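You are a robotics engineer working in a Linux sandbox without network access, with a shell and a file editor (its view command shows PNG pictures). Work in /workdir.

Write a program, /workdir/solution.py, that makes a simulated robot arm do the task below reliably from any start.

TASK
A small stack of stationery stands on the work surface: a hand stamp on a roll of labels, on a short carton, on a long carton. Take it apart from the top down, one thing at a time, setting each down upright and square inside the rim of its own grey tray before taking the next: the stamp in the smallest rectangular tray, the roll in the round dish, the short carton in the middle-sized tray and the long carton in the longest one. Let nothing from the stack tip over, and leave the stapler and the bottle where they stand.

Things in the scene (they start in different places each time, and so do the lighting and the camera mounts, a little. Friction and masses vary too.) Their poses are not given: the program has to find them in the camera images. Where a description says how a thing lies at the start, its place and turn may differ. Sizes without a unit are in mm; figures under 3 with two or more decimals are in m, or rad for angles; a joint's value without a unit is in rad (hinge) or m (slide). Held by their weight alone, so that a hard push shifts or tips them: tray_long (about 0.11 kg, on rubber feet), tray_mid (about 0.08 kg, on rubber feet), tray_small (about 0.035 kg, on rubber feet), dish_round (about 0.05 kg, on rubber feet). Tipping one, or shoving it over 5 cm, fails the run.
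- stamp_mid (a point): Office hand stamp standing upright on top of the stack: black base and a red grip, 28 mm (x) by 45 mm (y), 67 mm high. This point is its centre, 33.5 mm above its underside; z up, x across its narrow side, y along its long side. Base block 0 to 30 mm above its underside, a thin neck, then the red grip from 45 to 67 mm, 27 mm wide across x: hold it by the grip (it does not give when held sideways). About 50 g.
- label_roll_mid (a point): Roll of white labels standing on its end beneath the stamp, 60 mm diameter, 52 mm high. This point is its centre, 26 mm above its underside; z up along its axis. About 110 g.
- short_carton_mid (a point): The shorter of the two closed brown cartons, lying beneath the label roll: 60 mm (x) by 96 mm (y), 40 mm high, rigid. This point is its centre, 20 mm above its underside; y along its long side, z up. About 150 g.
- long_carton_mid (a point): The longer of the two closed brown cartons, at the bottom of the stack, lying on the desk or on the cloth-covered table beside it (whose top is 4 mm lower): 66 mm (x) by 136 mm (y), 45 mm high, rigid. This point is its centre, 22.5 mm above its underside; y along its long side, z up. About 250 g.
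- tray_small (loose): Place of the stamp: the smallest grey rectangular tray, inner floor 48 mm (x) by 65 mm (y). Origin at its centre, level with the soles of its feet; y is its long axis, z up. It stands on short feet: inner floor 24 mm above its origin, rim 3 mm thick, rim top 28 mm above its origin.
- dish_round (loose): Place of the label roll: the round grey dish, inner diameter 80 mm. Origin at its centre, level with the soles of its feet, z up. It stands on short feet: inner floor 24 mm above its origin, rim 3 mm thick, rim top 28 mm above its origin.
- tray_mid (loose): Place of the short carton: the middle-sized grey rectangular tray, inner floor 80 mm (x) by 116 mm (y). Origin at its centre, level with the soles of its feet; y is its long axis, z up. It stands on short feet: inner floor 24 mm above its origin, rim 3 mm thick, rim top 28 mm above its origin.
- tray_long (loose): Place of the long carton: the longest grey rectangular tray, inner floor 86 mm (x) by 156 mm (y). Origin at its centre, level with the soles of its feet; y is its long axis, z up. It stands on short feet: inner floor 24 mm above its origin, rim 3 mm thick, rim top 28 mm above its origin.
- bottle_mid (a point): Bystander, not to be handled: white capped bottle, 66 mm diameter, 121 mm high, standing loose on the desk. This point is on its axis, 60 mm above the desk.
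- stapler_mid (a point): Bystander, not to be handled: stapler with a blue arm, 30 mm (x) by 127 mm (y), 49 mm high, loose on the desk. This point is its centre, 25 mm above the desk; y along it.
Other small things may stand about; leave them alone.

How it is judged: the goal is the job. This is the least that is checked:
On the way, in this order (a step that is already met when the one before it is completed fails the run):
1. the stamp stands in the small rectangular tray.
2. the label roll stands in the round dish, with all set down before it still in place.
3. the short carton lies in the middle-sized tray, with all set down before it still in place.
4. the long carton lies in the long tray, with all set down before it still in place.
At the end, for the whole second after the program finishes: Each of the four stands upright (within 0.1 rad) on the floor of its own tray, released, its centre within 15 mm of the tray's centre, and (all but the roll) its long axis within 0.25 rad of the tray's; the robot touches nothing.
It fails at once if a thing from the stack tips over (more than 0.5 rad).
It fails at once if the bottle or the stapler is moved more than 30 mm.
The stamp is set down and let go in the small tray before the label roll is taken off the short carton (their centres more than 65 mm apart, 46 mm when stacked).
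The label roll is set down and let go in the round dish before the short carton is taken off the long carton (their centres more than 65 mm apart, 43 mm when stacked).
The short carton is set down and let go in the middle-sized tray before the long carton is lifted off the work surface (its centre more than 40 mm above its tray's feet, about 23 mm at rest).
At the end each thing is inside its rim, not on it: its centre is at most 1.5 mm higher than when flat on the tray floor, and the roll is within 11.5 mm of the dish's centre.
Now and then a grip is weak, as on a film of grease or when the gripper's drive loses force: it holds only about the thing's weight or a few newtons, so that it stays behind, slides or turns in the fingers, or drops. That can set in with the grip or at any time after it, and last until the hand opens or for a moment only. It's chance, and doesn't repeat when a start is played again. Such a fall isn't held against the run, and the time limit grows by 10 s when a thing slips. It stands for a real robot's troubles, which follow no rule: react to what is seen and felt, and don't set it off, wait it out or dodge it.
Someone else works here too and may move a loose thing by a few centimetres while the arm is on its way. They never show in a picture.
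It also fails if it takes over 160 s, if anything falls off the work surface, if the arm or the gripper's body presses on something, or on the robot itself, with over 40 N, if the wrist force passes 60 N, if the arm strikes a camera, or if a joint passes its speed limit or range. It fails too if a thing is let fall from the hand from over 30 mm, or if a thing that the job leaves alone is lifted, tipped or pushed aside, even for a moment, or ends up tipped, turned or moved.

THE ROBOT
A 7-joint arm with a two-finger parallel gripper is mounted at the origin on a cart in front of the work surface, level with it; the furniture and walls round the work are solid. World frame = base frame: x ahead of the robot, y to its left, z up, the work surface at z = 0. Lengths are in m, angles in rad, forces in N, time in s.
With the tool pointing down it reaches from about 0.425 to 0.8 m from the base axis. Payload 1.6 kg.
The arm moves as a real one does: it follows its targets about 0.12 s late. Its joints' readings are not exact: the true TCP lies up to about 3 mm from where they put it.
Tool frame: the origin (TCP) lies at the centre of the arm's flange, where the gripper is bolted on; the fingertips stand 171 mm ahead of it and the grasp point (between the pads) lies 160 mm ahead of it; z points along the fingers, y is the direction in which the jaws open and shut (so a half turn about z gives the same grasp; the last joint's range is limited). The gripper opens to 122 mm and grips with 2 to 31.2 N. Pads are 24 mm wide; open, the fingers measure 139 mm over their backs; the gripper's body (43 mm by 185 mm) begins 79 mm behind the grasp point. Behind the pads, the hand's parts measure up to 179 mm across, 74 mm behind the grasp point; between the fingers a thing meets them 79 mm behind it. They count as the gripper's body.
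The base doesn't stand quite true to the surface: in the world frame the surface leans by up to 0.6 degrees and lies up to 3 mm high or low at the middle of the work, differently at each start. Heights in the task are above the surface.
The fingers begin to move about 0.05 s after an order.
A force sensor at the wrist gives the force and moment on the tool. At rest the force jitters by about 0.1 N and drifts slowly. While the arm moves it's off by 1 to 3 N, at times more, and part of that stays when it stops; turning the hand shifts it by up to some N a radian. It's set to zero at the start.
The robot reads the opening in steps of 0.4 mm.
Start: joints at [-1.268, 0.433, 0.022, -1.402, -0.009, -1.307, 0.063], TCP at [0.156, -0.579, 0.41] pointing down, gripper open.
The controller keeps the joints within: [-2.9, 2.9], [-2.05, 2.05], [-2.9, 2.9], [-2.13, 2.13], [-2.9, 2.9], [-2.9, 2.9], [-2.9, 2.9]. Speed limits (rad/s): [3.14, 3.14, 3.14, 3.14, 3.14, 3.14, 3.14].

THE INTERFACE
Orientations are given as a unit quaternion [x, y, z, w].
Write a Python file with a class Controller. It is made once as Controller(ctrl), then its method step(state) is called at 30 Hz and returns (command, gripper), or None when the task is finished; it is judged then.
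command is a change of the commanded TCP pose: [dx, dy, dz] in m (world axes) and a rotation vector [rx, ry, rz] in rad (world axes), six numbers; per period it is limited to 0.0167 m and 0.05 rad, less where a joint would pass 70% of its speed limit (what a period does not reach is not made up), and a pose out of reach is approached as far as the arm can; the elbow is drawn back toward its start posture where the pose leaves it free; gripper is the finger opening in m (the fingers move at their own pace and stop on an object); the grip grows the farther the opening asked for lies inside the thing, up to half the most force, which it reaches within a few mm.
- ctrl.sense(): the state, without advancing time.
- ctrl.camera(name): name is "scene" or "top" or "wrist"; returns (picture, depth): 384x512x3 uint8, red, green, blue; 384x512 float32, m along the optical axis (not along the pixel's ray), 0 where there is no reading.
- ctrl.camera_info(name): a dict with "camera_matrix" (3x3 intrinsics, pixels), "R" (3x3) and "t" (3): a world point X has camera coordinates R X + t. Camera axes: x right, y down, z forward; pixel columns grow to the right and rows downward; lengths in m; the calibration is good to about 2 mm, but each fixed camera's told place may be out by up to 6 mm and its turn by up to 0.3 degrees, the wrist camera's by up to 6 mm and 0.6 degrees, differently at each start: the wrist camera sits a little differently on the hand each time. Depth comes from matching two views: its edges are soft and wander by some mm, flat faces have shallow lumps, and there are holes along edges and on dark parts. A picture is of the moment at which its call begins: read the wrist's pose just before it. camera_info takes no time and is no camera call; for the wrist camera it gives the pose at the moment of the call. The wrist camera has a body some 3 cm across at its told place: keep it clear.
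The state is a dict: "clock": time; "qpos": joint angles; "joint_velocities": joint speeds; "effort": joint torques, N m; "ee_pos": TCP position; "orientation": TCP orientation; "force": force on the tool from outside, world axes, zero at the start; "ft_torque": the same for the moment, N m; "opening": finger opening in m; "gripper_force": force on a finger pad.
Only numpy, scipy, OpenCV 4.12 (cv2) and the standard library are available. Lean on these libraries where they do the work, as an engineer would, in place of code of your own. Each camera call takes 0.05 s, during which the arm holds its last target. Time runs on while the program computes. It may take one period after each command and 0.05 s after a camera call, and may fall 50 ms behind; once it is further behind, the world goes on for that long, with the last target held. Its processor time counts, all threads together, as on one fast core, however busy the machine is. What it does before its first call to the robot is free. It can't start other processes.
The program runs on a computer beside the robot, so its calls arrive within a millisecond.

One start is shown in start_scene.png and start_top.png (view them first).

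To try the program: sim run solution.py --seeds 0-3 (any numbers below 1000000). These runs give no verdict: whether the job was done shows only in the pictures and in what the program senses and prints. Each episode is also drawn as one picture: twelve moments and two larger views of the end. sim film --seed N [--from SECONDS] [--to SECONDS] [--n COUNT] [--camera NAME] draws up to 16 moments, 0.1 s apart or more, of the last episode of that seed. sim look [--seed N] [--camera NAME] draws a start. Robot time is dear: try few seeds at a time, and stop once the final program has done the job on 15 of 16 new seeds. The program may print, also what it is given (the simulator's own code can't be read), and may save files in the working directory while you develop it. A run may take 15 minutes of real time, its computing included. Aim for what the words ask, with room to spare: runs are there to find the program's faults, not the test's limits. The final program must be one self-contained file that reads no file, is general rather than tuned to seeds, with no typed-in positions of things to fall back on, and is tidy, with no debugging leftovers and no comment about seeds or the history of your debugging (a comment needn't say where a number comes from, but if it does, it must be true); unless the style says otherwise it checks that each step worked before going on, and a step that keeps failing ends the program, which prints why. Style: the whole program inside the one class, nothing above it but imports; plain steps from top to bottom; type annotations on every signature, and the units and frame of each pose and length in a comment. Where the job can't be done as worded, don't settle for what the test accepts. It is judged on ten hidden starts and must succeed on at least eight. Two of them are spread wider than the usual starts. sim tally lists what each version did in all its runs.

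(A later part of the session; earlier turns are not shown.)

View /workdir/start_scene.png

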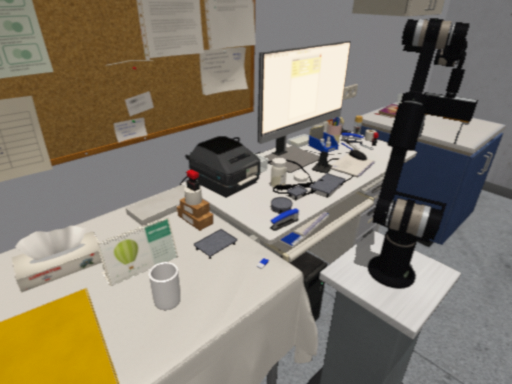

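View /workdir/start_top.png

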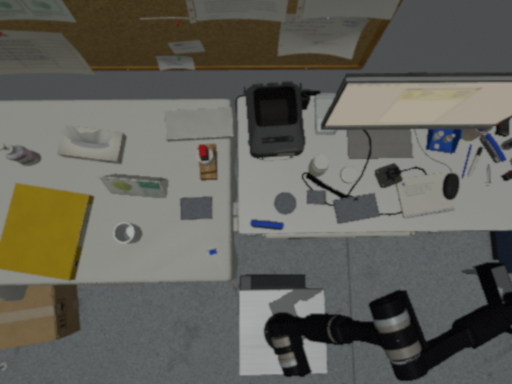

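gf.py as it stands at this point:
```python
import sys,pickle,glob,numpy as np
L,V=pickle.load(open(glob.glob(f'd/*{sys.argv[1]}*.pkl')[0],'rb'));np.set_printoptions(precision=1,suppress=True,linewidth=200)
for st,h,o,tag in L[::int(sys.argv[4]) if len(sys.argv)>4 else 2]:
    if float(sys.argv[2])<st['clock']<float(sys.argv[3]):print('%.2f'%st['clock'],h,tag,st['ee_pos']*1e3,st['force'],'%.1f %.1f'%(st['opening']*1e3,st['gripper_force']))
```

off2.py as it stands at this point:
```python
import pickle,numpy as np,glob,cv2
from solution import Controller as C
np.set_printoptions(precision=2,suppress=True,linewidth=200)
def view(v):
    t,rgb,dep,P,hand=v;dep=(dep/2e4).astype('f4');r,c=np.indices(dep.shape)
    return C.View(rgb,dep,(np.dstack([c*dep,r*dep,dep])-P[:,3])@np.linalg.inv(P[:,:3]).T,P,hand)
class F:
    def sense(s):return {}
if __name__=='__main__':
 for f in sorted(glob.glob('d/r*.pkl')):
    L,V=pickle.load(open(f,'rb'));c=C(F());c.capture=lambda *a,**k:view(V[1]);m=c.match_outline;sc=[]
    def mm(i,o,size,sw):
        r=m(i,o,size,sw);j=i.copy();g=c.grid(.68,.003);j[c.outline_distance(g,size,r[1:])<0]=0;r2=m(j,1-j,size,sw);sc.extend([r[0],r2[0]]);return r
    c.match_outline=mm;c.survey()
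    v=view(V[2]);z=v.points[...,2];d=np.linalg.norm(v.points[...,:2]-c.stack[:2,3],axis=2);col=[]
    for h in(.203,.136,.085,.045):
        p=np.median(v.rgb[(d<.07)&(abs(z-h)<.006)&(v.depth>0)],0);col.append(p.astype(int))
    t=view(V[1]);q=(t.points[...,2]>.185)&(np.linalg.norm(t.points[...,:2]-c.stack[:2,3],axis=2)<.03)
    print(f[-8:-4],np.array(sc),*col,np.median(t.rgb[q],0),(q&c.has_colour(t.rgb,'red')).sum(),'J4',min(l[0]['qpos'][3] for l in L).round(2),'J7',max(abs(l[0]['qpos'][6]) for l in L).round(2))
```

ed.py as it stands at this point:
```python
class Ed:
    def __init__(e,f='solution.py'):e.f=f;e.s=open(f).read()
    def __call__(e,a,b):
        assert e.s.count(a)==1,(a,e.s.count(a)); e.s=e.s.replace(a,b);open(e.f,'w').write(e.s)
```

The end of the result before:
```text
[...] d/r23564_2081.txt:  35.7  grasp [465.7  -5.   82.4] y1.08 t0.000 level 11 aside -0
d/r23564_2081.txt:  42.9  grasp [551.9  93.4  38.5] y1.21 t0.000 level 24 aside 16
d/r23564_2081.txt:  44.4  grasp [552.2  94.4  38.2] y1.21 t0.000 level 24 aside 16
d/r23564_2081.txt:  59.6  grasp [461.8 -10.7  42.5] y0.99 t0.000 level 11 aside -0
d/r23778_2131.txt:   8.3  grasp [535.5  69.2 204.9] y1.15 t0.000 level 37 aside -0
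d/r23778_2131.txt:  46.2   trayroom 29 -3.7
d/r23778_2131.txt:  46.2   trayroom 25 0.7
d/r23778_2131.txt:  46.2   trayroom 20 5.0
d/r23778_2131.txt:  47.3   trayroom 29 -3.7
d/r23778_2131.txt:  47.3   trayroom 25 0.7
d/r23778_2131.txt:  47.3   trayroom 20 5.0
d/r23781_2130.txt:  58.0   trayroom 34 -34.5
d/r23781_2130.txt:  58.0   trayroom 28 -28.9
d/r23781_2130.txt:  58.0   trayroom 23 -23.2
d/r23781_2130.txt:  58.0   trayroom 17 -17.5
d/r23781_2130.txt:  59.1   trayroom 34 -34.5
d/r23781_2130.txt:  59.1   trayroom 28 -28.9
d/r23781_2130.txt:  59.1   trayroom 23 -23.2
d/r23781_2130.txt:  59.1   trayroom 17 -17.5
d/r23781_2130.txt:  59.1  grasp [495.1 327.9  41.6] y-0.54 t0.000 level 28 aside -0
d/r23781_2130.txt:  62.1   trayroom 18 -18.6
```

```bash
cd /workdir; awk '$1>61' d/*2130.txt; python3 gf.py 2130 66 70 3; awk '$1>20&&$1<33' d/*2082.txt;python3 gf.py 2082 23.2 26 3; cat > pr.py <<'E'
from off2 import *
L,V=pickle.load(open(glob.glob('d/*2130.pkl')[0],'rb'))
np.set_printoptions(linewidth=220)
for name,vs in(('top',[V[1]]),('wrist',V[2:])):
  P=[]
  for v in vs:
    w=view(v);k=np.ones((3,3),'u1');ok=(cv2.erode(w.depth,k)>0)
    if name=='wrist':ok&=(cv2.dilate(w.depth,k)-cv2.erode(w.depth,k)<.012)&(w.depth>.1)&(C.to_frame(w.hand,w.points)[...,0]>-.2)
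    P.append(w.points[ok])
  P=np.vstack(P);print(name,np.arange(620,700,5))
  for y in np.arange(-.04,.1,.02):
    print('%5.2f'%y,np.array([P[(abs(P[:,0]-x/1e3)<.0025)&(abs(P[:,1]-y)<.01)&(P[:,2]<.19),2].max(initial=0)*1e3 for x in range(620,700,5)]).astype(int))
E
python3 pr.py; sim film --seed 2 --from 64 --to 71 --n 6 --camera top
```

```text
  61.1 jaws 65.9 15.6N
  62.1 move True 1.0s [494.3 327.9  35.6] -0.54 zmax 36 err [ 0.9 -0.   0.6  0.1] n 19358
  62.1  v26 find brown [495.1 328.1  54.2] y-0.54 t0.004 d [-0.1  0.3  1. ] mf [0.5] 84ms
  62.1  hold [-0.2  0.2 18. ] y0.00 t0.000 [1. 0.]
  62.1   trayroom 18 -18.6
  65.5 move True 3.4s [570.8  53.1 101. ] -1.70 zmax 101 err [0.6 0.5 0.8 1. ] n 19379
  65.5  v27 find brown [571.6  53.7 119.8] y-1.70 t0.002 d [ 0.  -0.1  0.1] mf [0.] 104ms
  65.5  hold [-0.1  0.2 18.1] y0.00 t0.000 [0.1 0.3]
  65.5  v27 find tray [553.   18.6  22.8] y-1.67 t0.010 d [-13.1   0.2  -1.2] mf [0.7] 68ms
  67.1 move True 1.6s [552.8  18.5  64.1] -1.67 zmax 102 err [-0.8 -0.2 -1.2  0.4] n 19877
  67.1  v28 find brown [552.3  18.3  81. ] y-1.67 t0.006 d [-0. -0.  0.] mf [0.1] 87ms
  67.1  hold [-0.1  0.2 18.1] y0.00 t0.000 [0.  0.1]
  67.1  unmoved True [ -0.6   3.4 -59.6] [1.]
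  68.8 lower [-0.  -0.1 -0.1] F [-0.1 -0.2 -0.2  0.4  1.2  2.1  3.1  4.   4.5  5.   5.4  5.6  6.   6.5]
  69.7 jaws 87.8 0.0N
  70.7 move True 1.0s [552.7  18.5 106.9] -1.67 zmax 107 err [-0.   0.1  0.9  0. ] n 19957
  71.3 jaws 122.0 0.0N
  71.3  v29 find brown [552.7  17.6  67.7] y-1.67 t0.010 d [-0.3 -1.  -0.2] mf [0.] 84ms
  71.3  v29 find tray [556.3  18.5  23.9] y-1.73 t0.014 d [ 3.2 -0.1  1.1] mf [82.9  0.8] 164ms
  71.3 HOME long carton True [ 1.5 -3.4 43.8] y0.05 t0.000
66.02 long carton follow [568.9  49.4 267.6] [ 0.2 -0.2 -3.4] 65.9 15.6
66.12 long carton follow [565.2  42.4 260.7] [-0.5  1.2 -3.3] 65.9 15.6
66.22 long carton follow [559.9  32.4 252.1] [-0.2  0.  -3.8] 65.9 15.6
66.32 long carton follow [554.9  23.  245.2] [-0.1  0.5 -2.9] 65.9 15.6
66.42 long carton follow [552.9  15.4 240.1] [ 0.1 -1.2 -3.8] 65.9 15.6
66.52 long carton follow [552.2  13.  237.7] [-0.3 -1.  -3.4] 65.9 15.6
66.62 long carton follow [552.4  17.  236.2] [ 0.2  0.6 -3. ] 65.9 15.6
66.72 long carton follow [552.3  20.9 235.4] [ 0.6 -0.3 -3.2] 65.9 15.6
66.82 long carton follow [552.3  22.7 234.8] [-0.2  0.9 -2.6] 65.9 15.6
66.92 long carton follow [552.3  20.  234.7] [-0.5 -0.3 -2.9] 65.9 15.6
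67.02 long carton follow [552.3  18.7 234.3] [-0.2  0.  -2.9] 65.9 15.6
67.12 long carton follow [552.4  18.3 233.9] [-0.2 -0.1 -2.9] 65.9 15.6
67.27 long carton lower [552.4  18.1 233.6] [-0.1 -0.  -2.9] 65.9 15.6
67.37 long carton lower [552.4  18.1 233.2] [-0.1  0.  -2.9] 65.9 15.6
67.47 long carton lower [552.6  18.3 232.7] [-0.5  0.  -3.2] 65.9 15.6
67.57 long carton lower [552.7  18.2 232. ] [-0.1  0.1 -2.8] 65.9 15.6
67.67 long carton lower [552.8  18.2 230.1] [-0.1 -0.3 -2.9] 65.9 15.6
67.77 long carton lower [552.7  18.3 228.1] [-0.2 -0.8 -3. ] 65.9 15.6
67.87 long carton lower [552.7  18.3 226.1] [ 0.1  0.1 -3.2] 65.9 15.6
67.97 long carton lower [552.8  18.4 225. ] [-0.2 -0.1 -2.6] 65.9 15.6
68.07 long carton lower [552.8  18.4 224.2] [-0.5 -0.2 -2.6] 65.9 15.6
68.17 long carton lower [552.9  18.4 223.4] [ 0.1 -0.1 -2.6] 65.9 15.6
68.27 long carton lower [552.9  18.5 222.6] [ 0.3  0.1 -2.5] 65.9 15.6
68.37 long carton lower [552.9  18.5 221.8] [ 0.1 -0.2 -2.8] 65.9 15.6
68.47 long carton lower [552.9  18.5 221.1] [-0.2 -0.3 -3.1] 65.9 15.6
68.57 long carton lower [552.9  18.4 220.7] [-0.5 -0.  -0.7] 65.9 15.6
68.67 long carton lower [553.   18.4 220.7] [-1.2  0.   1.7] 65.9 15.6
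68.77 long carton lower [553.   18.4 220.6] [-1.4  0.1  2.8] 65.9 15.6
68.87   [553.   18.4 220.6] [-1.5  0.1  4. ] 65.9 15.6
68.97   [553.   18.5 220.6] [-1.8  0.1  5.4] 65.9 15.6
69.07   [553.1  18.5 220.6] [-2.   0.3  6.4] 65.9 8.8
69.17   [553.7  18.6 219.3] [-0.1  0.2 -0.9] 69.5 0.0
69.27   [553.9  18.5 219.2] [ 0.  -0.2 -0.5] 75.2 0.0
69.37   [553.4  18.5 219.5] [-0.2  0.2  0.6] 81.0 0.0
69.47   [553.1  18.5 219.3] [-0.3  0.1  0.1] 86.4 0.0
69.57   [553.   18.4 219. ] [-0.4 -0.1 -0.5] 87.8 0.0
69.67   [553.1  18.5 219. ] [-0.3 -0.2  0. ] 87.8 0.0
69.77  follow [552.9  18.5 218.8] [-0.1 -0.1  0.2] 87.8 0.0
69.87  follow [552.9  18.5 218.8] [-0.1 -0.1 -0.2] 87.8 0.0
69.97  follow [552.6  18.5 219.6] [ 0.2 -0.  -1. ] 87.8 0.0
  20.5 move True 1.1s [567.1 302.2 180.7] 1.10 zmax 181 err [-0.  -0.2 -0.4 -0.5] n 18308
  20.5  v10 find red [566.6 303.  210.6] y1.11 t0.015 d [-0.5  1.   0.3] mf [0.6] 72ms
  20.5  hold [ 0.7  0.9 30.3] y0.00 t0.001 [0.3 0.8]
  25.4 move True 4.9s [ 511.3 -353.5  110.7] 1.70 zmax 196 err [-0.1  0.4  0.1  1.7] n 18333
  25.4  v11 find red [ 509.9 -352.6  139. ] y1.68 t0.058 d [-0.3  0.  -2.1] mf [1.1] 84ms
  25.4  hold [ 0.7  1.2 28.2] y0.00 t0.001 [2.1 2. ]
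  25.4  v11 find tray [ 485.1 -344.1   24.4] y1.71 t0.022 d [-21.6 -25.3   0.4] mf [0.4 0.2] 116ms
  27.1 move True 1.6s [ 490.1 -378.8  113.2] 1.71 zmax 113 err [-0.7  0.5 -0.4 -1. ] n 18618
  27.1  v12 find red [ 488.  -377.8  141. ] y1.66 t0.058 d [-0.  0.  0.] mf [1.] 76ms
  27.1  hold [ 0.7  1.3 28.2] y0.00 t0.001 [0.  0.3]
  27.1  v12 find tray [ 485.4 -344.4   25. ] y1.70 t0.033 d [ 0.3 -0.3  0.6] mf [1.2] 71ms
  28.5 move True 1.4s [ 486.8 -344.9   77.8] 1.70 zmax 113 err [ 0.6 -1.7  2.7 -1.6] n 18796
  28.5  v13 find red [ 486.3 -346.   108.7] y1.69 t0.063 d [0.4 0.  0. ] mf [0.7] 77ms
  28.5  hold [ 0.7  0.9 28.2] y0.00 t0.060 [ 0.  58.3]
  28.5  unmoved True [0.6 0.  5.5] [0.9]
  30.6 lower [ 0.1 -0.5 -2. ] F [-0.2  0.6  0.9  1.3  1.9  2.5  3.1  3.7  4.2  4.4  4.3  4.4  4.5  4.6]
  31.5 jaws 49.0 0.0N
  32.5 move True 1.0s [ 485.3 -342.2  114.2] 1.70 zmax 114 err [ 0.6 -0.9  1.5 -1.1] n 18859
23.29 stamp follow [534.2 -86.9 262.2] [ 0.4 -1.2 -0.6] 26.6 15.5
23.39 stamp follow [ 531.1 -106.4  263. ] [ 1.6  0.2 -3.3] 26.6 4.7
23.49 stamp follow [ 529.3 -126.2  265.5] [ 2.5 -0.3 -1.7] 26.6 4.1
23.59 stamp follow [ 527.4 -146.1  266.4] [ 0.1 -0.1 -1.2] 26.6 15.6
23.69 stamp follow [ 525.5 -166.1  266.1] [ 2.  -0.8 -1.3] 26.6 15.6
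23.79 stamp follow [ 523.5 -186.2  265.1] [ 0.7 -0.5 -1.2] 26.6 15.6
23.89 stamp follow [ 521.9 -205.5  263.6] [-0.6 -0.5 -0.6] 26.6 15.6
23.99 stamp follow [ 520.2 -225.   262.6] [ 2.3 -0.8 -0.8] 26.6 15.6
24.09 stamp follow [ 518.5 -244.3  262.8] [ 2.7  0.3 -0.9] 26.6 15.6
24.19 stamp follow [ 516.9 -263.7  264.1] [ 0.3 -0.4 -0.3] 26.6 15.6
24.29 stamp follow [ 515.2 -283.1  265.5] [ 1.7  1.4 -0.6] 26.6 15.6
24.39 stamp follow [ 513.5 -302.2  267.3] [ 2.3  0.6 -1.2] 26.6 15.6
24.49 stamp follow [ 511.5 -320.5  271.1] [ 0.9 -1.2 -0.1] 26.6 15.6
24.59 stamp follow [ 508.6 -337.8  277.5] [ 0.4 -1.3 -1.7] 26.6 15.6
24.69 stamp follow [ 505.4 -352.1  283.3] [ 1.3 -2.3 -0.9] 26.6 15.6
24.79 stamp follow [ 506.5 -355.9  285.1] [ 1.1 -1.4 -0.4] 26.6 15.6
24.89 stamp follow [ 511.3 -351.7  283.7] [ 1.9 -0.6  0. ] 26.6 15.6
24.99 stamp follow [ 514.5 -347.8  282.7] [ 2.5  2.3 -0.4] 26.6 15.6
25.09 stamp follow [ 512.5 -351.1  282.1] [ 1.2  0.3 -0.4] 26.6 15.6
25.19 stamp follow [ 510.5 -354.3  281.7] [ 1.1 -1.2  0.4] 26.6 15.6
25.29 stamp follow [ 510.7 -354.   281.7] [ 1.9  0.3 -0.2] 26.6 15.6
25.39 stamp follow [ 511.3 -353.4  281.7] [ 1.4 -0.3 -0.6] 26.6 15.6
25.62 stamp follow [ 511.2 -353.4  281.9] [ 1.5 -0.6 -0.5] 26.6 15.6
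25.73 stamp follow [ 511.2 -353.5  281.8] [ 1.6 -0.2 -0.4] 26.6 15.6
25.82 stamp follow [ 511.3 -353.9  281.5] [ 1.7 -0.5 -0.1] 26.6 15.6
25.93 stamp follow [ 511.5 -354.9  280.3] [ 1.3 -0.2 -0.4] 26.6 15.6
top [620 625 630 635 640 645 650 655 660 665 670 675 680 685 690 695]
-0.04 [  6   6   6  58  73  93 132 141 144 146 149 151 156 158 161 164]
-0.02 [  2   2   2  77  81 107 134 139 142 145 147 154 159 160 163 164]
 0.00 [  6   2   3  67  75  96 132 136 142 145 147 154 157 160 163 164]
 0.02 [  9   7   4  68  77  85 124 136 141 143 148 154 156 158 162 165]
 0.04 [ 13   7   4   5  79  90 127 135 141 144 150 154 157 160 161 164]
 0.06 [ 19   9   7   6  76 105 130 133 136 143 147 150 156 161 162 165]
 0.08 [ 19  16   9   6   6 125 135 139 141 145 148 150 156 158 162 163]
 0.10 [ 20  12   7   5  93 125 135 139 141 144 146 149 151 153 158 159]
wrist [620 625 630 635 640 645 650 655 660 665 670 675 680 685 690 695]
-0.04 [  0   0  72  74 118 130 134 137 140 141   2   0   0   0   0   0]
-0.02 [  0  69  73  74 120 131 135 137 140 143 145   0   0   0   0   0]
 0.00 [179 176  73  93 127 132 135 138 140 146 152 151   0   0   0   0]
 0.02 [173  71  75  87 128 132 135 138 141 147 152 154 155   0   0   0]
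 0.04 [  3  73  74  92 129 133 135 138 141 148 153 156 158 158   0   0]
 0.06 [  3  72  74 120 130 133 136 139 142 149 154 155 158 159   0   0]
 0.08 [  5   2   2 127 130 134 137 137   2   2   2   0   0   0   0   0]
 0.10 [  2   1   1 105 100  75  80  81  79  60  41   6   1   0   0   0]
picture: /workdir/pics/part_1_2.png
```

```bash
cd /workdir; cat > t1.py <<'E'
from off2 import *
L,V=pickle.load(open(glob.glob('d/*2130.pkl')[0],'rb'));c=C(F());O=[]
tray=C.pose([.5563,.0185,.0235],-1.73);g=c.grid(.11,.001)
for k in(27,28,29):
    v=view(V[k]);e=c.sample(v,c.face_evidence(v,tray,.0035),tray,g);d=c.outline_distance(g,(.162,.092),(0,0,0))
    I=np.dstack([(e*127+127).astype('u1')]*3);I[abs(d)<.0005]=(0,0,255)
    O.append(np.vstack([cv2.resize(I[::-1,::-1],(512,512),interpolation=0),v.rgb[...,::-1]]))
    print(np.array(c.refine_outline(g,e,(.162,.092),(0,0,0))[1:])*1e3,np.array(c.refine_outline(g,e,(.162,.092),(0,-.003,.06))[1:])*1e3)
cv2.imwrite('a.png',np.hstack(O))
E
python3 t1.py
```

View /workdir/a.png

```text
[ 0.04 -0.36  3.49] [ 0.04 -0.36  3.52]
[-0.42 -0.29  5.13] [-0.4  -0.3   5.77]
[-0.15  0.06  0.78] [-0.16  0.07  0.52]
```

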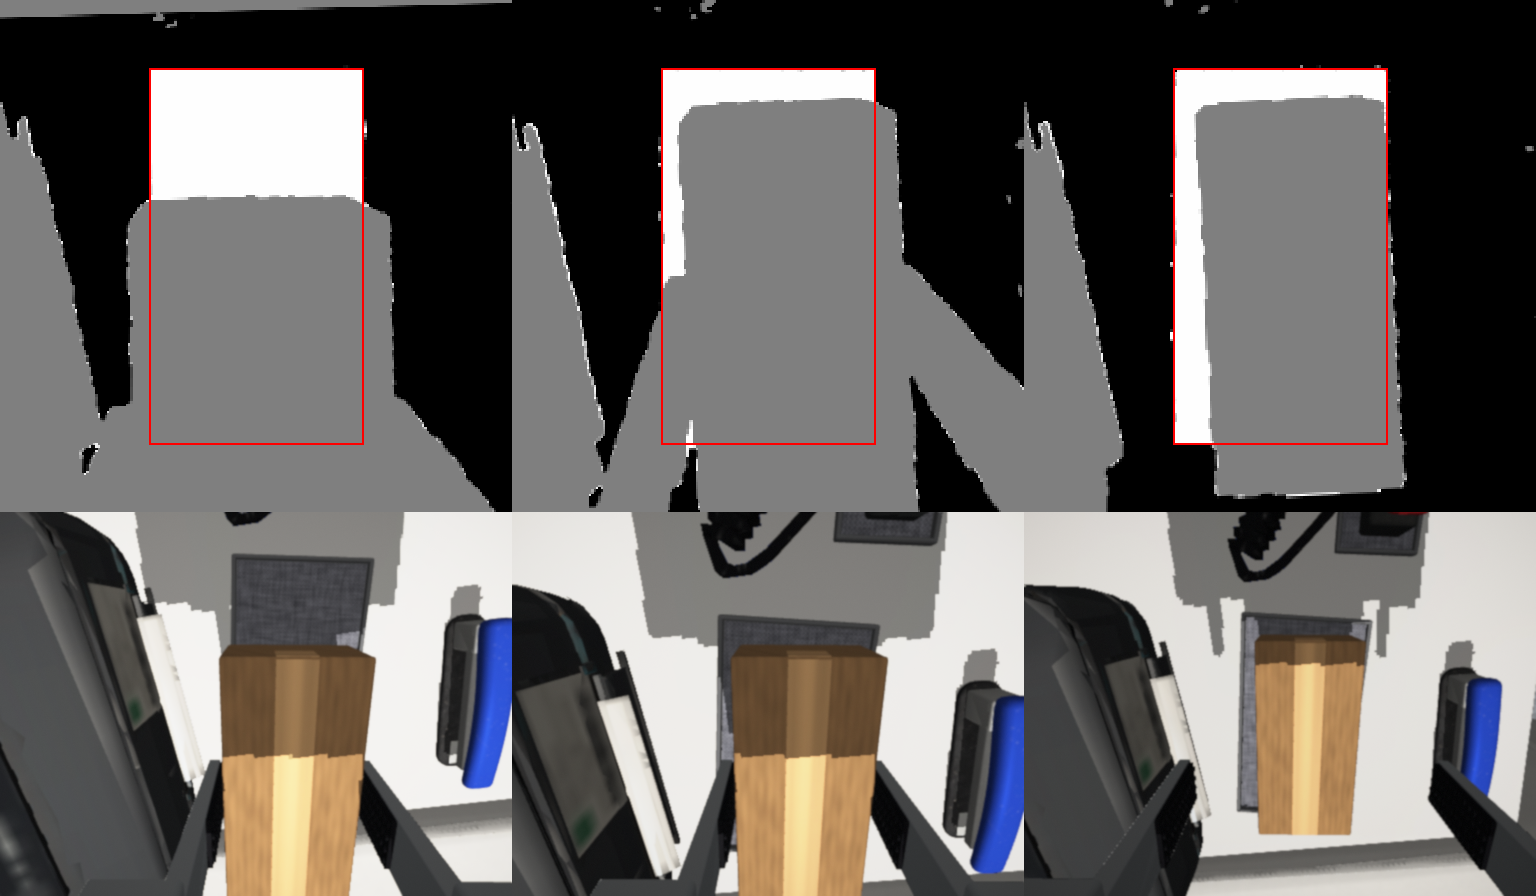

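```bash
cd /workdir; python3 - <<'E'
from ed import Ed
R=Ed()
R("""            fine = self.sample(view, evidence, face, grid)
            _, x, y, yaw = self.refine_outline(grid, fine, size, (0, 0, 0))
            if self.misfit(grid, fine, size, (x, y, yaw)) < worst_misfit:
                best_score, best = score, face @ self.pose([x, y, 0], yaw)
""","""            for _ in range(3):
                fine = self.sample(view, evidence, face, grid)
                x, y, yaw = self.refine_outline(grid, fine, size)
                face = face @ self.pose([x, y, 0], yaw)
                if np.hypot(x, y) + abs(yaw) * size[0] / 2 < 0.003:
                    break
            if self.misfit(grid, fine, size, (x, y, yaw)) < worst_misfit:
                best_score, best = score, face
""")
a=R.s.index("    def refine_outline(");b=R.s.index("    def misfit(")
R(R.s[a:b],'''    def refine_outline(self, grid: np.ndarray, evidence: np.ndarray, size: tuple[float, float]) -> np.ndarray:
        """The small shift x, y (m) and turn (rad) that put an outline at the grid's origin on the edges."""
        near = (abs(self.outline_distance(grid, size, (0, 0, 0))) < self.BORDER) & (evidence != 0)
        cells, weights = grid[near], evidence[near]
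        scale = np.array([0.001, 0.001, 0.0 if size[0] == size[1] else 0.002 / size[0]])

        def cost(change: np.ndarray) -> float:
            return weights @ np.tanh(self.outline_distance(cells, size, tuple(change * scale)) / 0.002)

        return scale * minimize(cost, np.zeros(3), method="L-BFGS-B", bounds=[(-8, 8)] * 3, options={"ftol": 1e-6}).x

''')
R("""        _, x, y, yaw = self.refine_outline(grid, evidence, item.tray, (0, 0, 0))
        return np.hypot(x, y) < 0.005 and self.misfit""","""        x, y, yaw = self.refine_outline(grid, evidence, item.tray)
        shift = np.hypot(x, y) + abs(yaw) * item.top[0] / 2  # m, at the item's end
        return shift < 0.006 and self.misfit""")
R("self.choose_tray_yaw(item, self.in_hand[2, 3])","self.choose_tray_yaw(item, self.in_hand[2, 3], self.obstacles)")
R("self.choose_tray_yaw(item, depth)","self.choose_tray_yaw(item, depth, others)")
R("depth: float) -> tuple","depth: float, obstacles: np.ndarray) -> tuple")
R("depth is how far the fingertips are below the item's top, m.","depth (m) is how far the fingertips are below the item's top; obstacles are world points (m).")
R("others = self.obstacles[self.obstacles[:, 2] > tray","others = obstacles[obstacles[:, 2] > tray")
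R("(0.011, 0.028), 0.016","(0.011, 0.030), 0.016")
E
cat solution.py; awk 'length>120' solution.py
```

```text
from typing import Any, Generator, NamedTuple

import cv2
import numpy as np
from scipy.ndimage import gaussian_filter1d
from scipy.optimize import minimize
from scipy.spatial.transform import Rotation


class Controller:
    """Takes the stack apart from the top and sets each thing in its own tray.

    Units: lengths in m, angles in rad, forces in N, times in s. A pose is a 4x4 matrix, in the
    world frame unless its comment names another. Frames:
      hand: origin between the fingertips, z back toward the flange, y along the jaws' travel,
            x toward the side of the wrist camera;
      face: origin at the centre of a thing's top or a tray's floor, z up, x along its long side.
    """

    Steps = Generator[tuple[np.ndarray, float], None, Any]

    class Item(NamedTuple):
        name: str
        colour: str
        top: tuple[float, float]  # length and width of its top face, m; equal if round
        height: float  # m
        tray: tuple[float, float]  # outer length and width of its tray, m; equal if round
        grip: tuple[float, float]  # lowest and highest fingertip level above its underside, m
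        drag: float  # m, how far the closing jaws may draw it sideways

    class Grasp(NamedTuple):
        top: np.ndarray  # the item's top pose, turned to the hand's yaw
        above: np.ndarray  # hand pose from which the fingers go down
        hand: np.ndarray  # hand pose at which the jaws close
        opening: float  # m, on the way down

    class View(NamedTuple):
        rgb: np.ndarray
        depth: np.ndarray  # m along the optical axis, 0 where there is no reading
        points: np.ndarray  # per pixel, m, world frame
        projection: np.ndarray  # 3x4, world point (m) to homogeneous pixel
        hand: np.ndarray  # hand pose at the moment of the picture

    class Retry(Exception):
        """This try at an item went wrong; the hand is empty and the item can be sought again."""

    class GiveUp(Exception):
        """The job cannot go on."""

    ITEMS = (
        Item("stamp", "red", (0.042, 0.027), 0.067, (0.071, 0.054), (0.037, 0.043), 0.0),
        Item("label roll", "white", (0.060, 0.060), 0.052, (0.086, 0.086), (0.017, 0.032), 0.0),
        Item("short carton", "brown", (0.096, 0.060), 0.040, (0.122, 0.086), (0.011, 0.024), 0.016),
        Item("long carton", "brown", (0.136, 0.066), 0.045, (0.162, 0.092), (0.011, 0.030), 0.016),
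    )
    TRIES = 6
    PERIOD = 1 / 30  # s
    TRAY_FLOOR = 0.024  # m above the surface
    FULL_OPENING = 0.122  # m
    JAW_ROOM = 0.022  # m, opening beyond a thing's width while the fingers pass it
    SQUEEZE = 0.012  # m, opening asked for inside a held thing
    FIRM_GRIP = 12.0  # N on a pad; a sound grip gives 15.6
    AMPLE_ROOM = 0.006  # m between the hand and what is below it, at a grasp or a set-down
    NEAREST = 0.435  # m, the hand's way keeps this far from the base axis
    FARTHEST = 0.82  # m from the base axis, beyond which no tray can be served
    WRIST_TURN = 2.5  # rad, largest hand yaw either way from the arm's bearing
    CELL = 0.003  # m, cell of the grids on which outlines are sought
    BORDER = 0.012  # m, band round an outline in which its face is expected to have ended
    # Pose of the hand frame in the tool frame, m.
    HAND_IN_TOOL = np.array([[1, 0, 0, 0], [0, -1, 0, 0], [0, 0, -1, 0.171], [0, 0, 0, 1.0]])

    def __init__(self, ctrl: Any) -> None:
        self.ctrl = ctrl
        self.state = ctrl.sense()
        self.opening = self.FULL_OPENING  # m, as ordered
        self.camera_error = np.zeros(3)  # m, hand frame: told minus true wrist camera place
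        self.obstacles = np.zeros((0, 3))  # m, world frame: points seen above the surface
        self.trays: dict[str, np.ndarray] = {}  # floor pose of each item's tray
        self.stack = np.eye(4)  # top pose of the highest thing last seen on the stack
        self.held: Controller.Item | None = None
        self.in_hand = np.eye(4)  # top pose of the held item, hand frame
        self.steps = self.run()

    def step(self, state: dict[str, Any]) -> tuple[np.ndarray, float] | None:
        self.state = state
        try:
            return next(self.steps, None)
        except self.GiveUp as reason:
            print(f"Stopped: {reason}.")
            return None

    # ---------------------------------------------------------------- the job

    def run(self) -> Steps:
        yield from self.wait(0.3)
        self.calibrate_wrist_camera()
        self.survey()
        for item in self.ITEMS:
            yield from self.transfer(item)
        print("Done: all four things were seen standing in their trays.")

    def transfer(self, item: Item) -> Steps:
        """Gets one item into its tray, starting again from wherever it is if a try goes wrong."""
        top = self.stack.copy()  # where the item's top is expected
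        for attempt in range(self.TRIES):
            try:
                top = yield from self.seek(item, top)
                if attempt == 0:
                    self.stack = self.pose(top[:3, 3] - [0, 0, item.height], self.yaw(top))
                elif self.is_home(item, top, self.look()):
                    return
                yield from self.pick(item, top)
                yield from self.place(item)
                top = self.trays[item.name] @ self.pose([0, 0, item.height])
                yield from self.inspect(item, top)
                return
            except self.Retry as reason:
                print(f"{self.state['clock']:.1f} s, {item.name}: {reason}.")
                if self.held:
                    top = self.hand() @ self.in_hand
                    self.held = None
                    yield from self.settle()
        raise self.GiveUp(f"the {item.name} is not in its tray after {self.TRIES} tries")

    def seek(self, item: Item, expected: np.ndarray) -> Steps:
        """Looks for an item about its expected top pose; returns the top pose found."""
        x, y, z = expected[:3, 3]
        yaw = min(self.hand_yaws(expected, item.top), key=self.turn_to)
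        searches = (  # radius and range of world z of its top, m
            (0.07, (z - 0.02, z + 0.02)),  # where expected
            (0.06, (item.height - 0.015, z + 0.02)),  # fallen straight down
            (0.20, (item.height - 0.015, 0.108)),  # fallen aside; the bottle's cap is higher
        )
        for rise in (0.06, 0.16, 0.26):  # m, fingertips above the expected top
            yield from self.travel(self.pose([x, y, min(z + rise, 0.32)], yaw), self.FULL_OPENING)
            view = self.look()
            for radius, levels in searches:
                top = self.find_item(item, view, expected, radius, levels)
                if top is not None:
                    return top
        raise self.GiveUp(f"the {item.name} is not to be seen standing upright")

    def pick(self, item: Item, top: np.ndarray) -> Steps:
        """Grips the item whose top pose is given and lifts it just clear of its support."""
        grasp = self.choose_grasp(item, top)
        # Line up above it until a fresh picture agrees with the pose aimed at.
        for _ in range(4):
            aimed = grasp.top
            yield from self.travel(grasp.above, grasp.opening, margin=0.012)
            top = self.find_near(item, self.look(), aimed)
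            if top is None:
                raise self.Retry("it is no longer where it was seen")
            grasp = self.choose_grasp(item, top)
            if self.distance(aimed, top) < 0.008 and abs(self.yaw(np.linalg.inv(aimed) @ grasp.top)) < 0.1:
                break
        else:
            raise self.Retry("the hand cannot line up with it")

        self.opening = grasp.opening
        if self.distance(self.hand(), grasp.above) > 0.003:
            yield from self.move(grasp.above)
        if not (yield from self.move(grasp.hand, speed=0.06, limit=7.0)):
            yield from self.move(grasp.above)
            raise self.Retry("the hand met something on its way down")
        top = self.find_near(item, self.look(), grasp.top)
        if top is not None and self.distance(top, grasp.top) > 0.007:
            yield from self.move(grasp.above)
            raise self.Retry("it moved while the hand came down")

        yield from self.move_jaws(item.top[1] - self.SQUEEZE)
        if abs(self.state["opening"] - item.top[1]) > 0.005:
            yield from self.let_go(item)
            raise self.Retry("the jaws did not close on its width")
        self.held, self.in_hand = item, np.linalg.inv(grasp.hand) @ grasp.top
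        self.in_hand[1, 3] = 0.0  # the jaws have centred it
        self.obstacles = self.obstacles[~self.within(self.obstacles, item, grasp.top)]
        resting = grasp.hand @ self.in_hand  # its top pose before the lift

        # A short lift shows whether the grip holds, while a slip is still harmless.
        yield from self.move(self.pose([0, 0, 0.012]) @ self.hand(), speed=0.06)
        slide, turn = self.measure_hold(self.look())
        if slide > 0.004 or turn > 0.12 or self.state["gripper_force"] < self.FIRM_GRIP:
            yield from self.lower(resting @ np.linalg.inv(self.in_hand), beyond=0.0)
            yield from self.let_go(item)
            raise self.Retry("the grip was weak")

    def place(self, item: Item) -> Steps:
        """Carries the held item to its tray, lowers it onto the floor and lets go."""
        for _ in range(4):
            yield from self.approach_tray(item)
            yield from self.travel(self.pose([0, 0, 0.014]) @ self.set_down_pose(item), self.opening, margin=0.008)
            view = self.look()
            self.measure_hold(view)
            if not self.tray_is_unmoved(item, view):
                continue
            goal = self.set_down_pose(item)
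            yield from self.lower(goal, beyond=0.007)
            if self.hand()[2, 3] - goal[2, 3] > 0.0025:
                # An early touch may be the rim, or only the item having slid lower in the fingers.
                view = self.look()
                self.measure_hold(view)
                offset = (self.hand() - self.set_down_pose(item))[:3, 3]  # m, world frame
                if np.hypot(*offset[:2]) > 0.008 or offset[2] > 0.015 or not self.tray_is_unmoved(item, view):
                    yield from self.move(self.pose([0, 0, 0.02]) @ self.hand(), speed=0.06)
                    continue
            yield from self.let_go(item)
            return
        raise self.GiveUp(f"the {item.name} cannot be lined up with its tray")

    def approach_tray(self, item: Item) -> Steps:
        """Stops short of the tray, where the camera sees it past the held item, and locates it."""
        tray = self.trays[item.name]
        tray = self.pose(tray[:3, 3], self.choose_tray_yaw(item, self.in_hand[2, 3], self.obstacles)[0])
        misses = 0
        for _ in range(5):
            back, rise = 0.035 + 0.03 * misses, 0.05 + 0.06 * misses  # m
            tips = item.height - self.in_hand[2, 3] + rise  # m above the tray's floor
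            stop = tray @ self.pose([-back, 0, tips])
            stop[:2, 3] *= max(1.0, self.NEAREST / np.hypot(*stop[:2, 3]))
            yield from self.travel(stop, self.opening)
            view = self.look()
            self.measure_hold(view)
            seen = self.find_tray(item, view, tray, 0.06 + 0.02 * misses)
            if seen is None:
                misses += 1
                if misses > 2:
                    break
                continue
            shift, tray = self.distance(seen, tray), seen
            self.trays[item.name] = tray
            if shift < 0.016:
                return
        raise self.GiveUp(f"the tray of the {item.name} cannot be located")

    def let_go(self, item: Item) -> Steps:
        """Opens the jaws and draws the fingers back clear of the item."""
        self.held = None
        yield from self.move_jaws(item.top[1] + self.JAW_ROOM)
        clear = item.height - item.grip[0] + 0.025  # m
        yield from self.move(self.hand() @ self.pose([0, 0, clear]), speed=0.12)

    def inspect(self, item: Item, expected: np.ndarray) -> Steps:
        """Checks from above that the item, its top expected at the given pose, is in its tray."""
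        yield from self.move_jaws(self.FULL_OPENING, speed=0.3)
        view = self.look()
        top = self.find_near(item, view, expected)
        if top is None or not self.is_home(item, top, view):
            raise self.Retry("it is not flat and square inside the rim")

    def is_home(self, item: Item, top: np.ndarray, view: View) -> bool:
        """Whether an item with this top pose stands flat, centred and square in its tray."""
        if self.distance(top, self.trays[item.name]) > 0.08:
            return False
        tray = self.find_tray(item, view, self.trays[item.name], 0.06)
        if tray is not None:
            self.trays[item.name] = tray
        in_tray = np.linalg.inv(self.trays[item.name]) @ top  # top pose, tray's frame
        skew = 0.0 if item.top[0] == item.top[1] else abs(np.sin(self.yaw(in_tray)))
        overhang = np.hypot(*in_tray[:2, 3]) + skew * item.top[0] / 2  # m, toward the rim
        raised = in_tray[2, 3] - item.height  # m; the roll rests some 4 mm below the floor as seen
        return overhang < 0.008 and -0.009 < raised < 0.0035 and self.tilt(top) < 0.08

    # ---------------------------------------------------------------- planning

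    def choose_grasp(self, item: Item, top: np.ndarray) -> Grasp:
        """Picks a deep, centred grasp, as far as that leaves the hand room here and at the tray."""
        others = self.obstacles[~self.within(self.obstacles, item, top)]
        depths = item.height - np.linspace(*item.grip, 4)  # m, fingertips below its top
        tray_rooms = [self.choose_tray_yaw(item, depth, others)[1] for depth in depths]
        best_score, best = -np.inf, None
        for yaw in self.hand_yaws(top, item.top):
            turned = top @ self.pose([0, 0, 0], yaw - self.yaw(top))
            for aside in np.unique(np.linspace(-item.drag, item.drag, 5)):  # m, along the jaws' travel
                opening = item.top[1] + self.JAW_ROOM + 2 * abs(aside)
                above = turned @ self.pose([0, aside, 0.025])
                floor = self.lowest_level(others, above[:2, 3], yaw, opening, 0.006)
                for depth, tray_room in zip(depths, tray_rooms):
                    room = min(top[2, 3] - depth - floor, self.AMPLE_ROOM) + tray_room  # m
                    score = 100 * room + 10 * depth - 10 * abs(aside) - 0.05 * self.turn_to(yaw)
                    if score > best_score:
                        hand = turned @ self.pose([0, aside, -depth])
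                        best_score, best = score, self.Grasp(turned, above, hand, opening)
        return best

    def choose_tray_yaw(self, item: Item, depth: float, obstacles: np.ndarray) -> tuple[float, float]:
        """The hand's yaw for setting down, and the room (m) it leaves above the obstacles.
< truncated lines 287-509 >
...ft += turn @ hand[:3, :3] @ self.camera_error
        rows, columns = np.indices(depth.shape)
        pixels = np.dstack([columns * depth, rows * depth, depth])
        points = pixels @ (np.linalg.inv(matrix).T @ turn) - shift @ turn
        return self.View(pictures[0], depth, points, matrix @ np.column_stack([turn, shift]), hand)

    def look(self) -> View:
        """Takes a wrist picture, blanks the fingers in it and brings the obstacles up to date."""
        view = self.capture("wrist")
        local = self.to_frame(view.hand, view.points)
        beyond_pad = abs(local[..., 1]) - self.state["opening"] / 2  # m
        view.depth[(abs(local[..., 0]) < 0.016) & (abs(beyond_pad - 0.009) < 0.01) & (local[..., 2] > -0.003)] = 0

        window = np.ones((5, 5), np.uint8)
        nearest, farthest = cv2.erode(view.depth, window), cv2.dilate(view.depth, window)
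        pixels, ranges = self.project(view, self.obstacles)
        columns, rows = np.clip(pixels, -1, 1000).round().astype(int).T
        shown = (ranges > 0.05) & (columns >= 0) & (columns < nearest.shape[1]) & (rows >= 0) & (rows < len(nearest))
        gone = np.zeros(len(ranges), bool)
        gone[shown] = nearest[rows[shown], columns[shown]] > ranges[shown] + 0.008

        solid = (nearest > 0) & (farthest - nearest < 0.015) & (farthest < 0.5) & (view.points[..., 2] > 0.015)
        fresh, local = (points[::3, ::3][solid[::3, ::3]] for points in (view.points, local))
        own = (abs(local[:, 0]) < 0.035) & (abs(local[:, 1]) < 0.1) & (local[:, 2] > -0.008)
        if self.held:
            own |= self.within(local, self.held, self.in_hand, margin=0.03)
        points = np.vstack([fresh[~own], self.obstacles[~gone]])
        voxels = (points / 0.005).round().astype(np.int64) @ [1 << 20, 1 << 10, 1]
        self.obstacles = points[np.unique(voxels, return_index=True)[1]]
        return view

    def find_near(self, item: Item, view: View, expected: np.ndarray) -> np.ndarray | None:
        """The item's top pose if it is within a few centimetres of the expected one."""
        return self.find_item(item, view, expected, 0.06, (expected[2, 3] - 0.02, expected[2, 3] + 0.02))

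    def find_item(self, item: Item, view: View, expected: np.ndarray, radius: float,
                  levels: tuple[float, float]) -> np.ndarray | None:
        """The item's top pose, within radius (m) of the expected one and a range of world z (m)."""
        top = self.find_face(view, item.top, item.colour, expected, radius, levels)
        if top is not None and self.tilt(top) < 0.06:
            return self.pose(top[:3, 3], self.yaw(top))
        return top

    def find_tray(self, item: Item, view: View, expected: np.ndarray, radius: float) -> np.ndarray | None:
        """The level floor pose of the item's tray, within radius (m) of the expected one."""
        levels = (self.TRAY_FLOOR - 0.014, self.TRAY_FLOOR + 0.012)
        floor = self.find_face(view, item.tray, None, expected, radius, levels)
        return None if floor is None else self.pose(floor[:3, 3], self.yaw(floor))

    def tray_is_unmoved(self, item: Item, view: View) -> bool:
        """Whether what shows of the tray round the held item agrees with its known pose."""
        tray = self.trays[item.name]
        grid = self.grid(item.tray[0] / 2 + self.BORDER, 0.0015)
        evidence = self.sample(view, self.face_evidence(view, tray, 0.006), tray, grid)
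        x, y, yaw = self.refine_outline(grid, evidence, item.tray)
        shift = np.hypot(x, y) + abs(yaw) * item.top[0] / 2  # m, at the item's end
        return shift < 0.006 and self.misfit(grid, evidence, item.tray, (x, y, yaw)) < 0.35

    def measure_hold(self, view: View) -> tuple[float, float]:
        """Updates the held item's pose in the hand; returns how far it has slid (m) and turned (rad)."""
        expected = view.hand @ self.in_hand
        z = expected[2, 3]
        top = self.find_item(self.held, view, expected, 0.07, (z - 0.045, z + 0.025))
        if top is None:
            return 0.0, 0.0
        seen = np.linalg.inv(view.hand) @ top
        # The pads leave it free only to slide and to pitch about the jaws' axis.
        seen[:3, :3] = Rotation.from_euler("y", np.arctan2(seen[0, 2], seen[2, 2])).as_matrix()
        change = np.linalg.inv(self.in_hand) @ seen
        self.in_hand = seen
        return float(abs(change[2, 3])), self.tilt(change)

    def find_face(self, view: View, size: tuple[float, float], colour: str | None, expected: np.ndarray,
                  radius: float, levels: tuple[float, float]) -> np.ndarray | None:
        """The pose of the upward face that best fits an outline of size (m), or None.

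        It is sought within radius (m) of the expected pose and between two levels of world z (m).
        An item has a colour and any yaw; a tray has none, about its known yaw, and may adjoin clutter.
        """
        swing, worst_misfit = (np.pi / 2, 0.15) if colour else (np.pi / 6, 0.3)
        smooth = cv2.GaussianBlur(view.points.astype(np.float32), (5, 5), 1.2)
        normals = np.cross(np.gradient(smooth, axis=0), np.gradient(smooth, axis=1))
        upward = (normals[..., 2] > 0.78 * np.linalg.norm(normals, axis=2)) & (view.depth > 0)
        upward &= np.linalg.norm(smooth[..., :2] - expected[:2, 3], axis=2) < radius + size[0] / 2
        _, labels, stats, _ = cv2.connectedComponentsWithStats(upward.astype(np.uint8), connectivity=4)
        best_score, best = 0.15, None
        for label in 1 + np.flatnonzero(stats[1:, cv2.CC_STAT_AREA] > 150):
            patch = labels == label
            if not levels[0] < np.median(view.points[patch, 2]) < levels[1]:
                continue
            if colour and self.has_colour(view.rgb[patch], colour).mean() < 0.4:
                continue
            plane = self.fit_plane(view.points[patch]) @ self.pose([0, 0, 0], self.yaw(expected))
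            plane = plane @ self.pose([*self.to_frame(plane, expected[:3, 3])[:2], 0])
            evidence = self.face_evidence(view, plane, 0.0035)
            span = np.hypot(*size) / 2 + self.BORDER  # m
            coarse = self.sample(view, evidence, plane, self.grid(radius + span, self.CELL))
            score, x, y, yaw = self.match_outline(np.maximum(coarse, 0), np.maximum(-coarse, 0), size, swing)
            if score < best_score:
                continue
            face = plane @ self.pose([x, y, 0], yaw)
            grid = self.grid(size[0] / 2 + self.BORDER, 0.001)
            for _ in range(3):
                fine = self.sample(view, evidence, face, grid)
                x, y, yaw = self.refine_outline(grid, fine, size)
                face = face @ self.pose([x, y, 0], yaw)
                if np.hypot(x, y) + abs(yaw) * size[0] / 2 < 0.003:
                    break
            if self.misfit(grid, fine, size, (x, y, yaw)) < worst_misfit:
                best_score, best = score, face
        return best

    def face_evidence(self, view: View, plane: np.ndarray, drop: float) -> np.ndarray:
        """Per pixel: 1 on the plane (a pose), -1 more than drop (m) below it, 0 if it cannot tell."""
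        heights = (view.points - plane[:3, 3]) @ plane[:3, 2]
        level = (heights >= -drop) & (heights < 0.008)
        brightness = cv2.cvtColor(view.rgb, cv2.COLOR_RGB2HSV)[..., 2]
        if level.any():  # black cables reach tray height and would blur a tray's outline
            level &= brightness > 0.33 * np.median(brightness[level])
        return np.where(heights < -drop, -1.0, level) * (view.depth > 0)

    def match_outline(self, inside: np.ndarray, outside: np.ndarray, size: tuple[float, float],
                      swing: float) -> tuple[float, float, float, float]:
        """Best score, x, y (m) and yaw (within swing) of an outline on grids of evidence for and against."""
        kernel_grid = self.grid(np.hypot(*size) / 2 + self.BORDER, self.CELL)
        evidence = np.dstack([inside, outside]).astype(np.float32)
        matches = []
        for yaw in [0.0] if size[0] == size[1] else np.arange(-swing, swing, np.pi / 24):
            distance = self.outline_distance(kernel_grid, size, (0, 0, yaw))
            face, border = distance < 0, (distance >= 0) & (distance < self.BORDER)
            face, border = face / face.sum() / 2, border / border.sum() / 2
            kernel = np.dstack([face - border, border - face]).astype(np.float32)
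            scores = cv2.matchTemplate(evidence, kernel, cv2.TM_CCORR)
            _, score, _, (column, row) = cv2.minMaxLoc(scores)
            x, y = (np.array([row, column]) - (np.array(scores.shape) - 1) / 2) * self.CELL
            matches.append((score, x, y, yaw))
        return max(matches)

    def refine_outline(self, grid: np.ndarray, evidence: np.ndarray, size: tuple[float, float]) -> np.ndarray:
        """The small shift x, y (m) and turn (rad) that put an outline at the grid's origin on the edges."""
        near = (abs(self.outline_distance(grid, size, (0, 0, 0))) < self.BORDER) & (evidence != 0)
        cells, weights = grid[near], evidence[near]
        scale = np.array([0.001, 0.001, 0.0 if size[0] == size[1] else 0.002 / size[0]])

        def cost(change: np.ndarray) -> float:
            return weights @ np.tanh(self.outline_distance(cells, size, tuple(change * scale)) / 0.002)

        return scale * minimize(cost, np.zeros(3), method="L-BFGS-B", bounds=[(-8, 8)] * 3, options={"ftol": 1e-6}).x

    def misfit(self, grid: np.ndarray, evidence: np.ndarray, size: tuple[float, float],
               place: tuple[float, float, float]) -> float:
        """The share of the evidence that speaks against an outline at place (x, y in m and yaw)."""
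        distance = self.outline_distance(grid, size, place)
        telling = (abs(distance) > 0.002) & (abs(distance) < self.BORDER) & (evidence != 0)
        face, border = evidence[telling & (distance < 0)], evidence[telling & (distance > 0)]
        if min(len(face), len(border)) < 30:
            return 1.0
        return max(np.mean(face < 0), np.mean(border > 0))

    def sample(self, view: View, image: np.ndarray, plane: np.ndarray, grid: np.ndarray) -> np.ndarray:
        """The image's values at the grid's points (m), which lie in the xy plane of the given pose."""
        pixels, _ = self.project(view, grid @ plane[:3, :2].T + plane[:3, 3])
        return cv2.remap(image.astype(np.float32), pixels.astype(np.float32), None, cv2.INTER_LINEAR)

    @staticmethod
    def has_colour(rgb: np.ndarray, colour: str) -> np.ndarray:
        red, green, blue = np.moveaxis(rgb.astype(np.float32), -1, 0)
        if colour == "red":
            return red > 1.7 * np.maximum(green, blue)
        if colour == "brown":
            return (red > 1.3 * blue) & (red < 1.9 * green)
        return (red < 1.4 * blue) & (blue < 1.4 * red) & (green > 35)

    # ---------------------------------------------------------------- geometry

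    def hand(self, state: dict[str, Any] | None = None) -> np.ndarray:
        """The hand's pose in the given state, by default the latest."""
        state = state or self.state
        tool = self.pose(state["ee_pos"])
        tool[:3, :3] = Rotation.from_quat(state["orientation"]).as_matrix()
        return tool @ self.HAND_IN_TOOL

    def coordinates(self, hand: np.ndarray) -> np.ndarray:
        """A hand pose as x, y, z (m), yaw, pitch and roll (rad), world frame."""
        _, pitch, roll = Rotation.from_matrix(hand[:3, :3]).as_euler("ZYX")
        return np.r_[hand[:3, 3], self.arm_yaw(hand), pitch, roll]

    def arm_yaw(self, hand: np.ndarray) -> float:
        """The pose's yaw, taken within a half turn of the arm's bearing as the last joint needs."""
        bearing = np.arctan2(hand[1, 3], hand[0, 3])
        return bearing + (self.yaw(hand) - bearing + np.pi) % (2 * np.pi) - np.pi

    def within(self, points: np.ndarray, item: Item, top: np.ndarray, margin: float = 0.008) -> np.ndarray:
        """Which points (m) lie within margin (m) of an item whose top pose is given in their frame."""
        local = self.to_frame(top, points)
        beside = self.outline_distance(local[:, :2], item.top, (0, 0, 0)) < margin
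        return beside & (local[:, 2] < 0.015) & (local[:, 2] > -item.height - margin + 0.011)

    def fit_plane(self, points: np.ndarray) -> np.ndarray:
        """A pose at the points' centre (m), its z their upward normal and its yaw zero."""
        centre = points.mean(axis=0)
        slopes = np.linalg.lstsq(points[:, :2] - centre[:2], points[:, 2] - centre[2], rcond=None)[0]
        plane = self.pose(centre)
        pitch = -np.arctan(slopes[0])
        plane[:3, :3] = Rotation.from_euler("YX", [pitch, np.arctan(slopes[1] * np.cos(pitch))]).as_matrix()
        return plane

    @staticmethod
    def outline_distance(points: np.ndarray, size: tuple[float, float],
                         place: tuple[float, float, float]) -> np.ndarray:
        """How far (m) plane points lie outside a rectangle or circle at place (x, y in m and yaw)."""
        x, y = points[..., 0] - place[0], points[..., 1] - place[1]
        if size[0] == size[1]:
            return np.hypot(x, y) - size[0] / 2
        cos, sin = np.cos(place[2]), np.sin(place[2])
        return np.maximum(abs(cos * x + sin * y) - size[0] / 2, abs(cos * y - sin * x) - size[1] / 2)

    @staticmethod
    def grid(half_width: float, cell: float) -> np.ndarray:
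        """A square of plane points (m) about the origin, x down the rows and y along the columns."""
        count = int(np.ceil(half_width / cell))
        return np.moveaxis(np.mgrid[-count:count + 1, -count:count + 1], 0, -1) * cell

    @staticmethod
    def project(view: View, points: np.ndarray) -> tuple[np.ndarray, np.ndarray]:
        """The pixels (column, row) and depths (m) at which a view shows world points (m)."""
        image = points @ view.projection[:, :3].T + view.projection[:, 3]
        return image[..., :2] / np.maximum(image[..., 2:], 1e-3), image[..., 2]

    @staticmethod
    def pose(position: Any, yaw: float = 0.0) -> np.ndarray:
        """The level pose at a position (m) turned by yaw (rad) about z."""
        cos, sin = np.cos(yaw), np.sin(yaw)
        x, y, z = position
        return np.array([[cos, -sin, 0, x], [sin, cos, 0, y], [0, 0, 1, z], [0, 0, 0, 1.0]])

    @staticmethod
    def to_frame(pose: np.ndarray, points: np.ndarray) -> np.ndarray:
        """The points (m) in the frame that has the given pose."""
        return (points - pose[:3, 3]) @ pose[:3, :3]

    @staticmethod
    def distance(first: np.ndarray, second: np.ndarray) -> float:
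        """The horizontal distance between two poses, m."""
        return float(np.linalg.norm(first[:2, 3] - second[:2, 3]))

    @staticmethod
    def yaw(pose: np.ndarray) -> float:
        return float(np.arctan2(pose[1, 0], pose[0, 0]))

    @staticmethod
    def tilt(pose: np.ndarray) -> float:
        return float(np.arccos(np.clip(pose[2, 2], -1, 1)))
```

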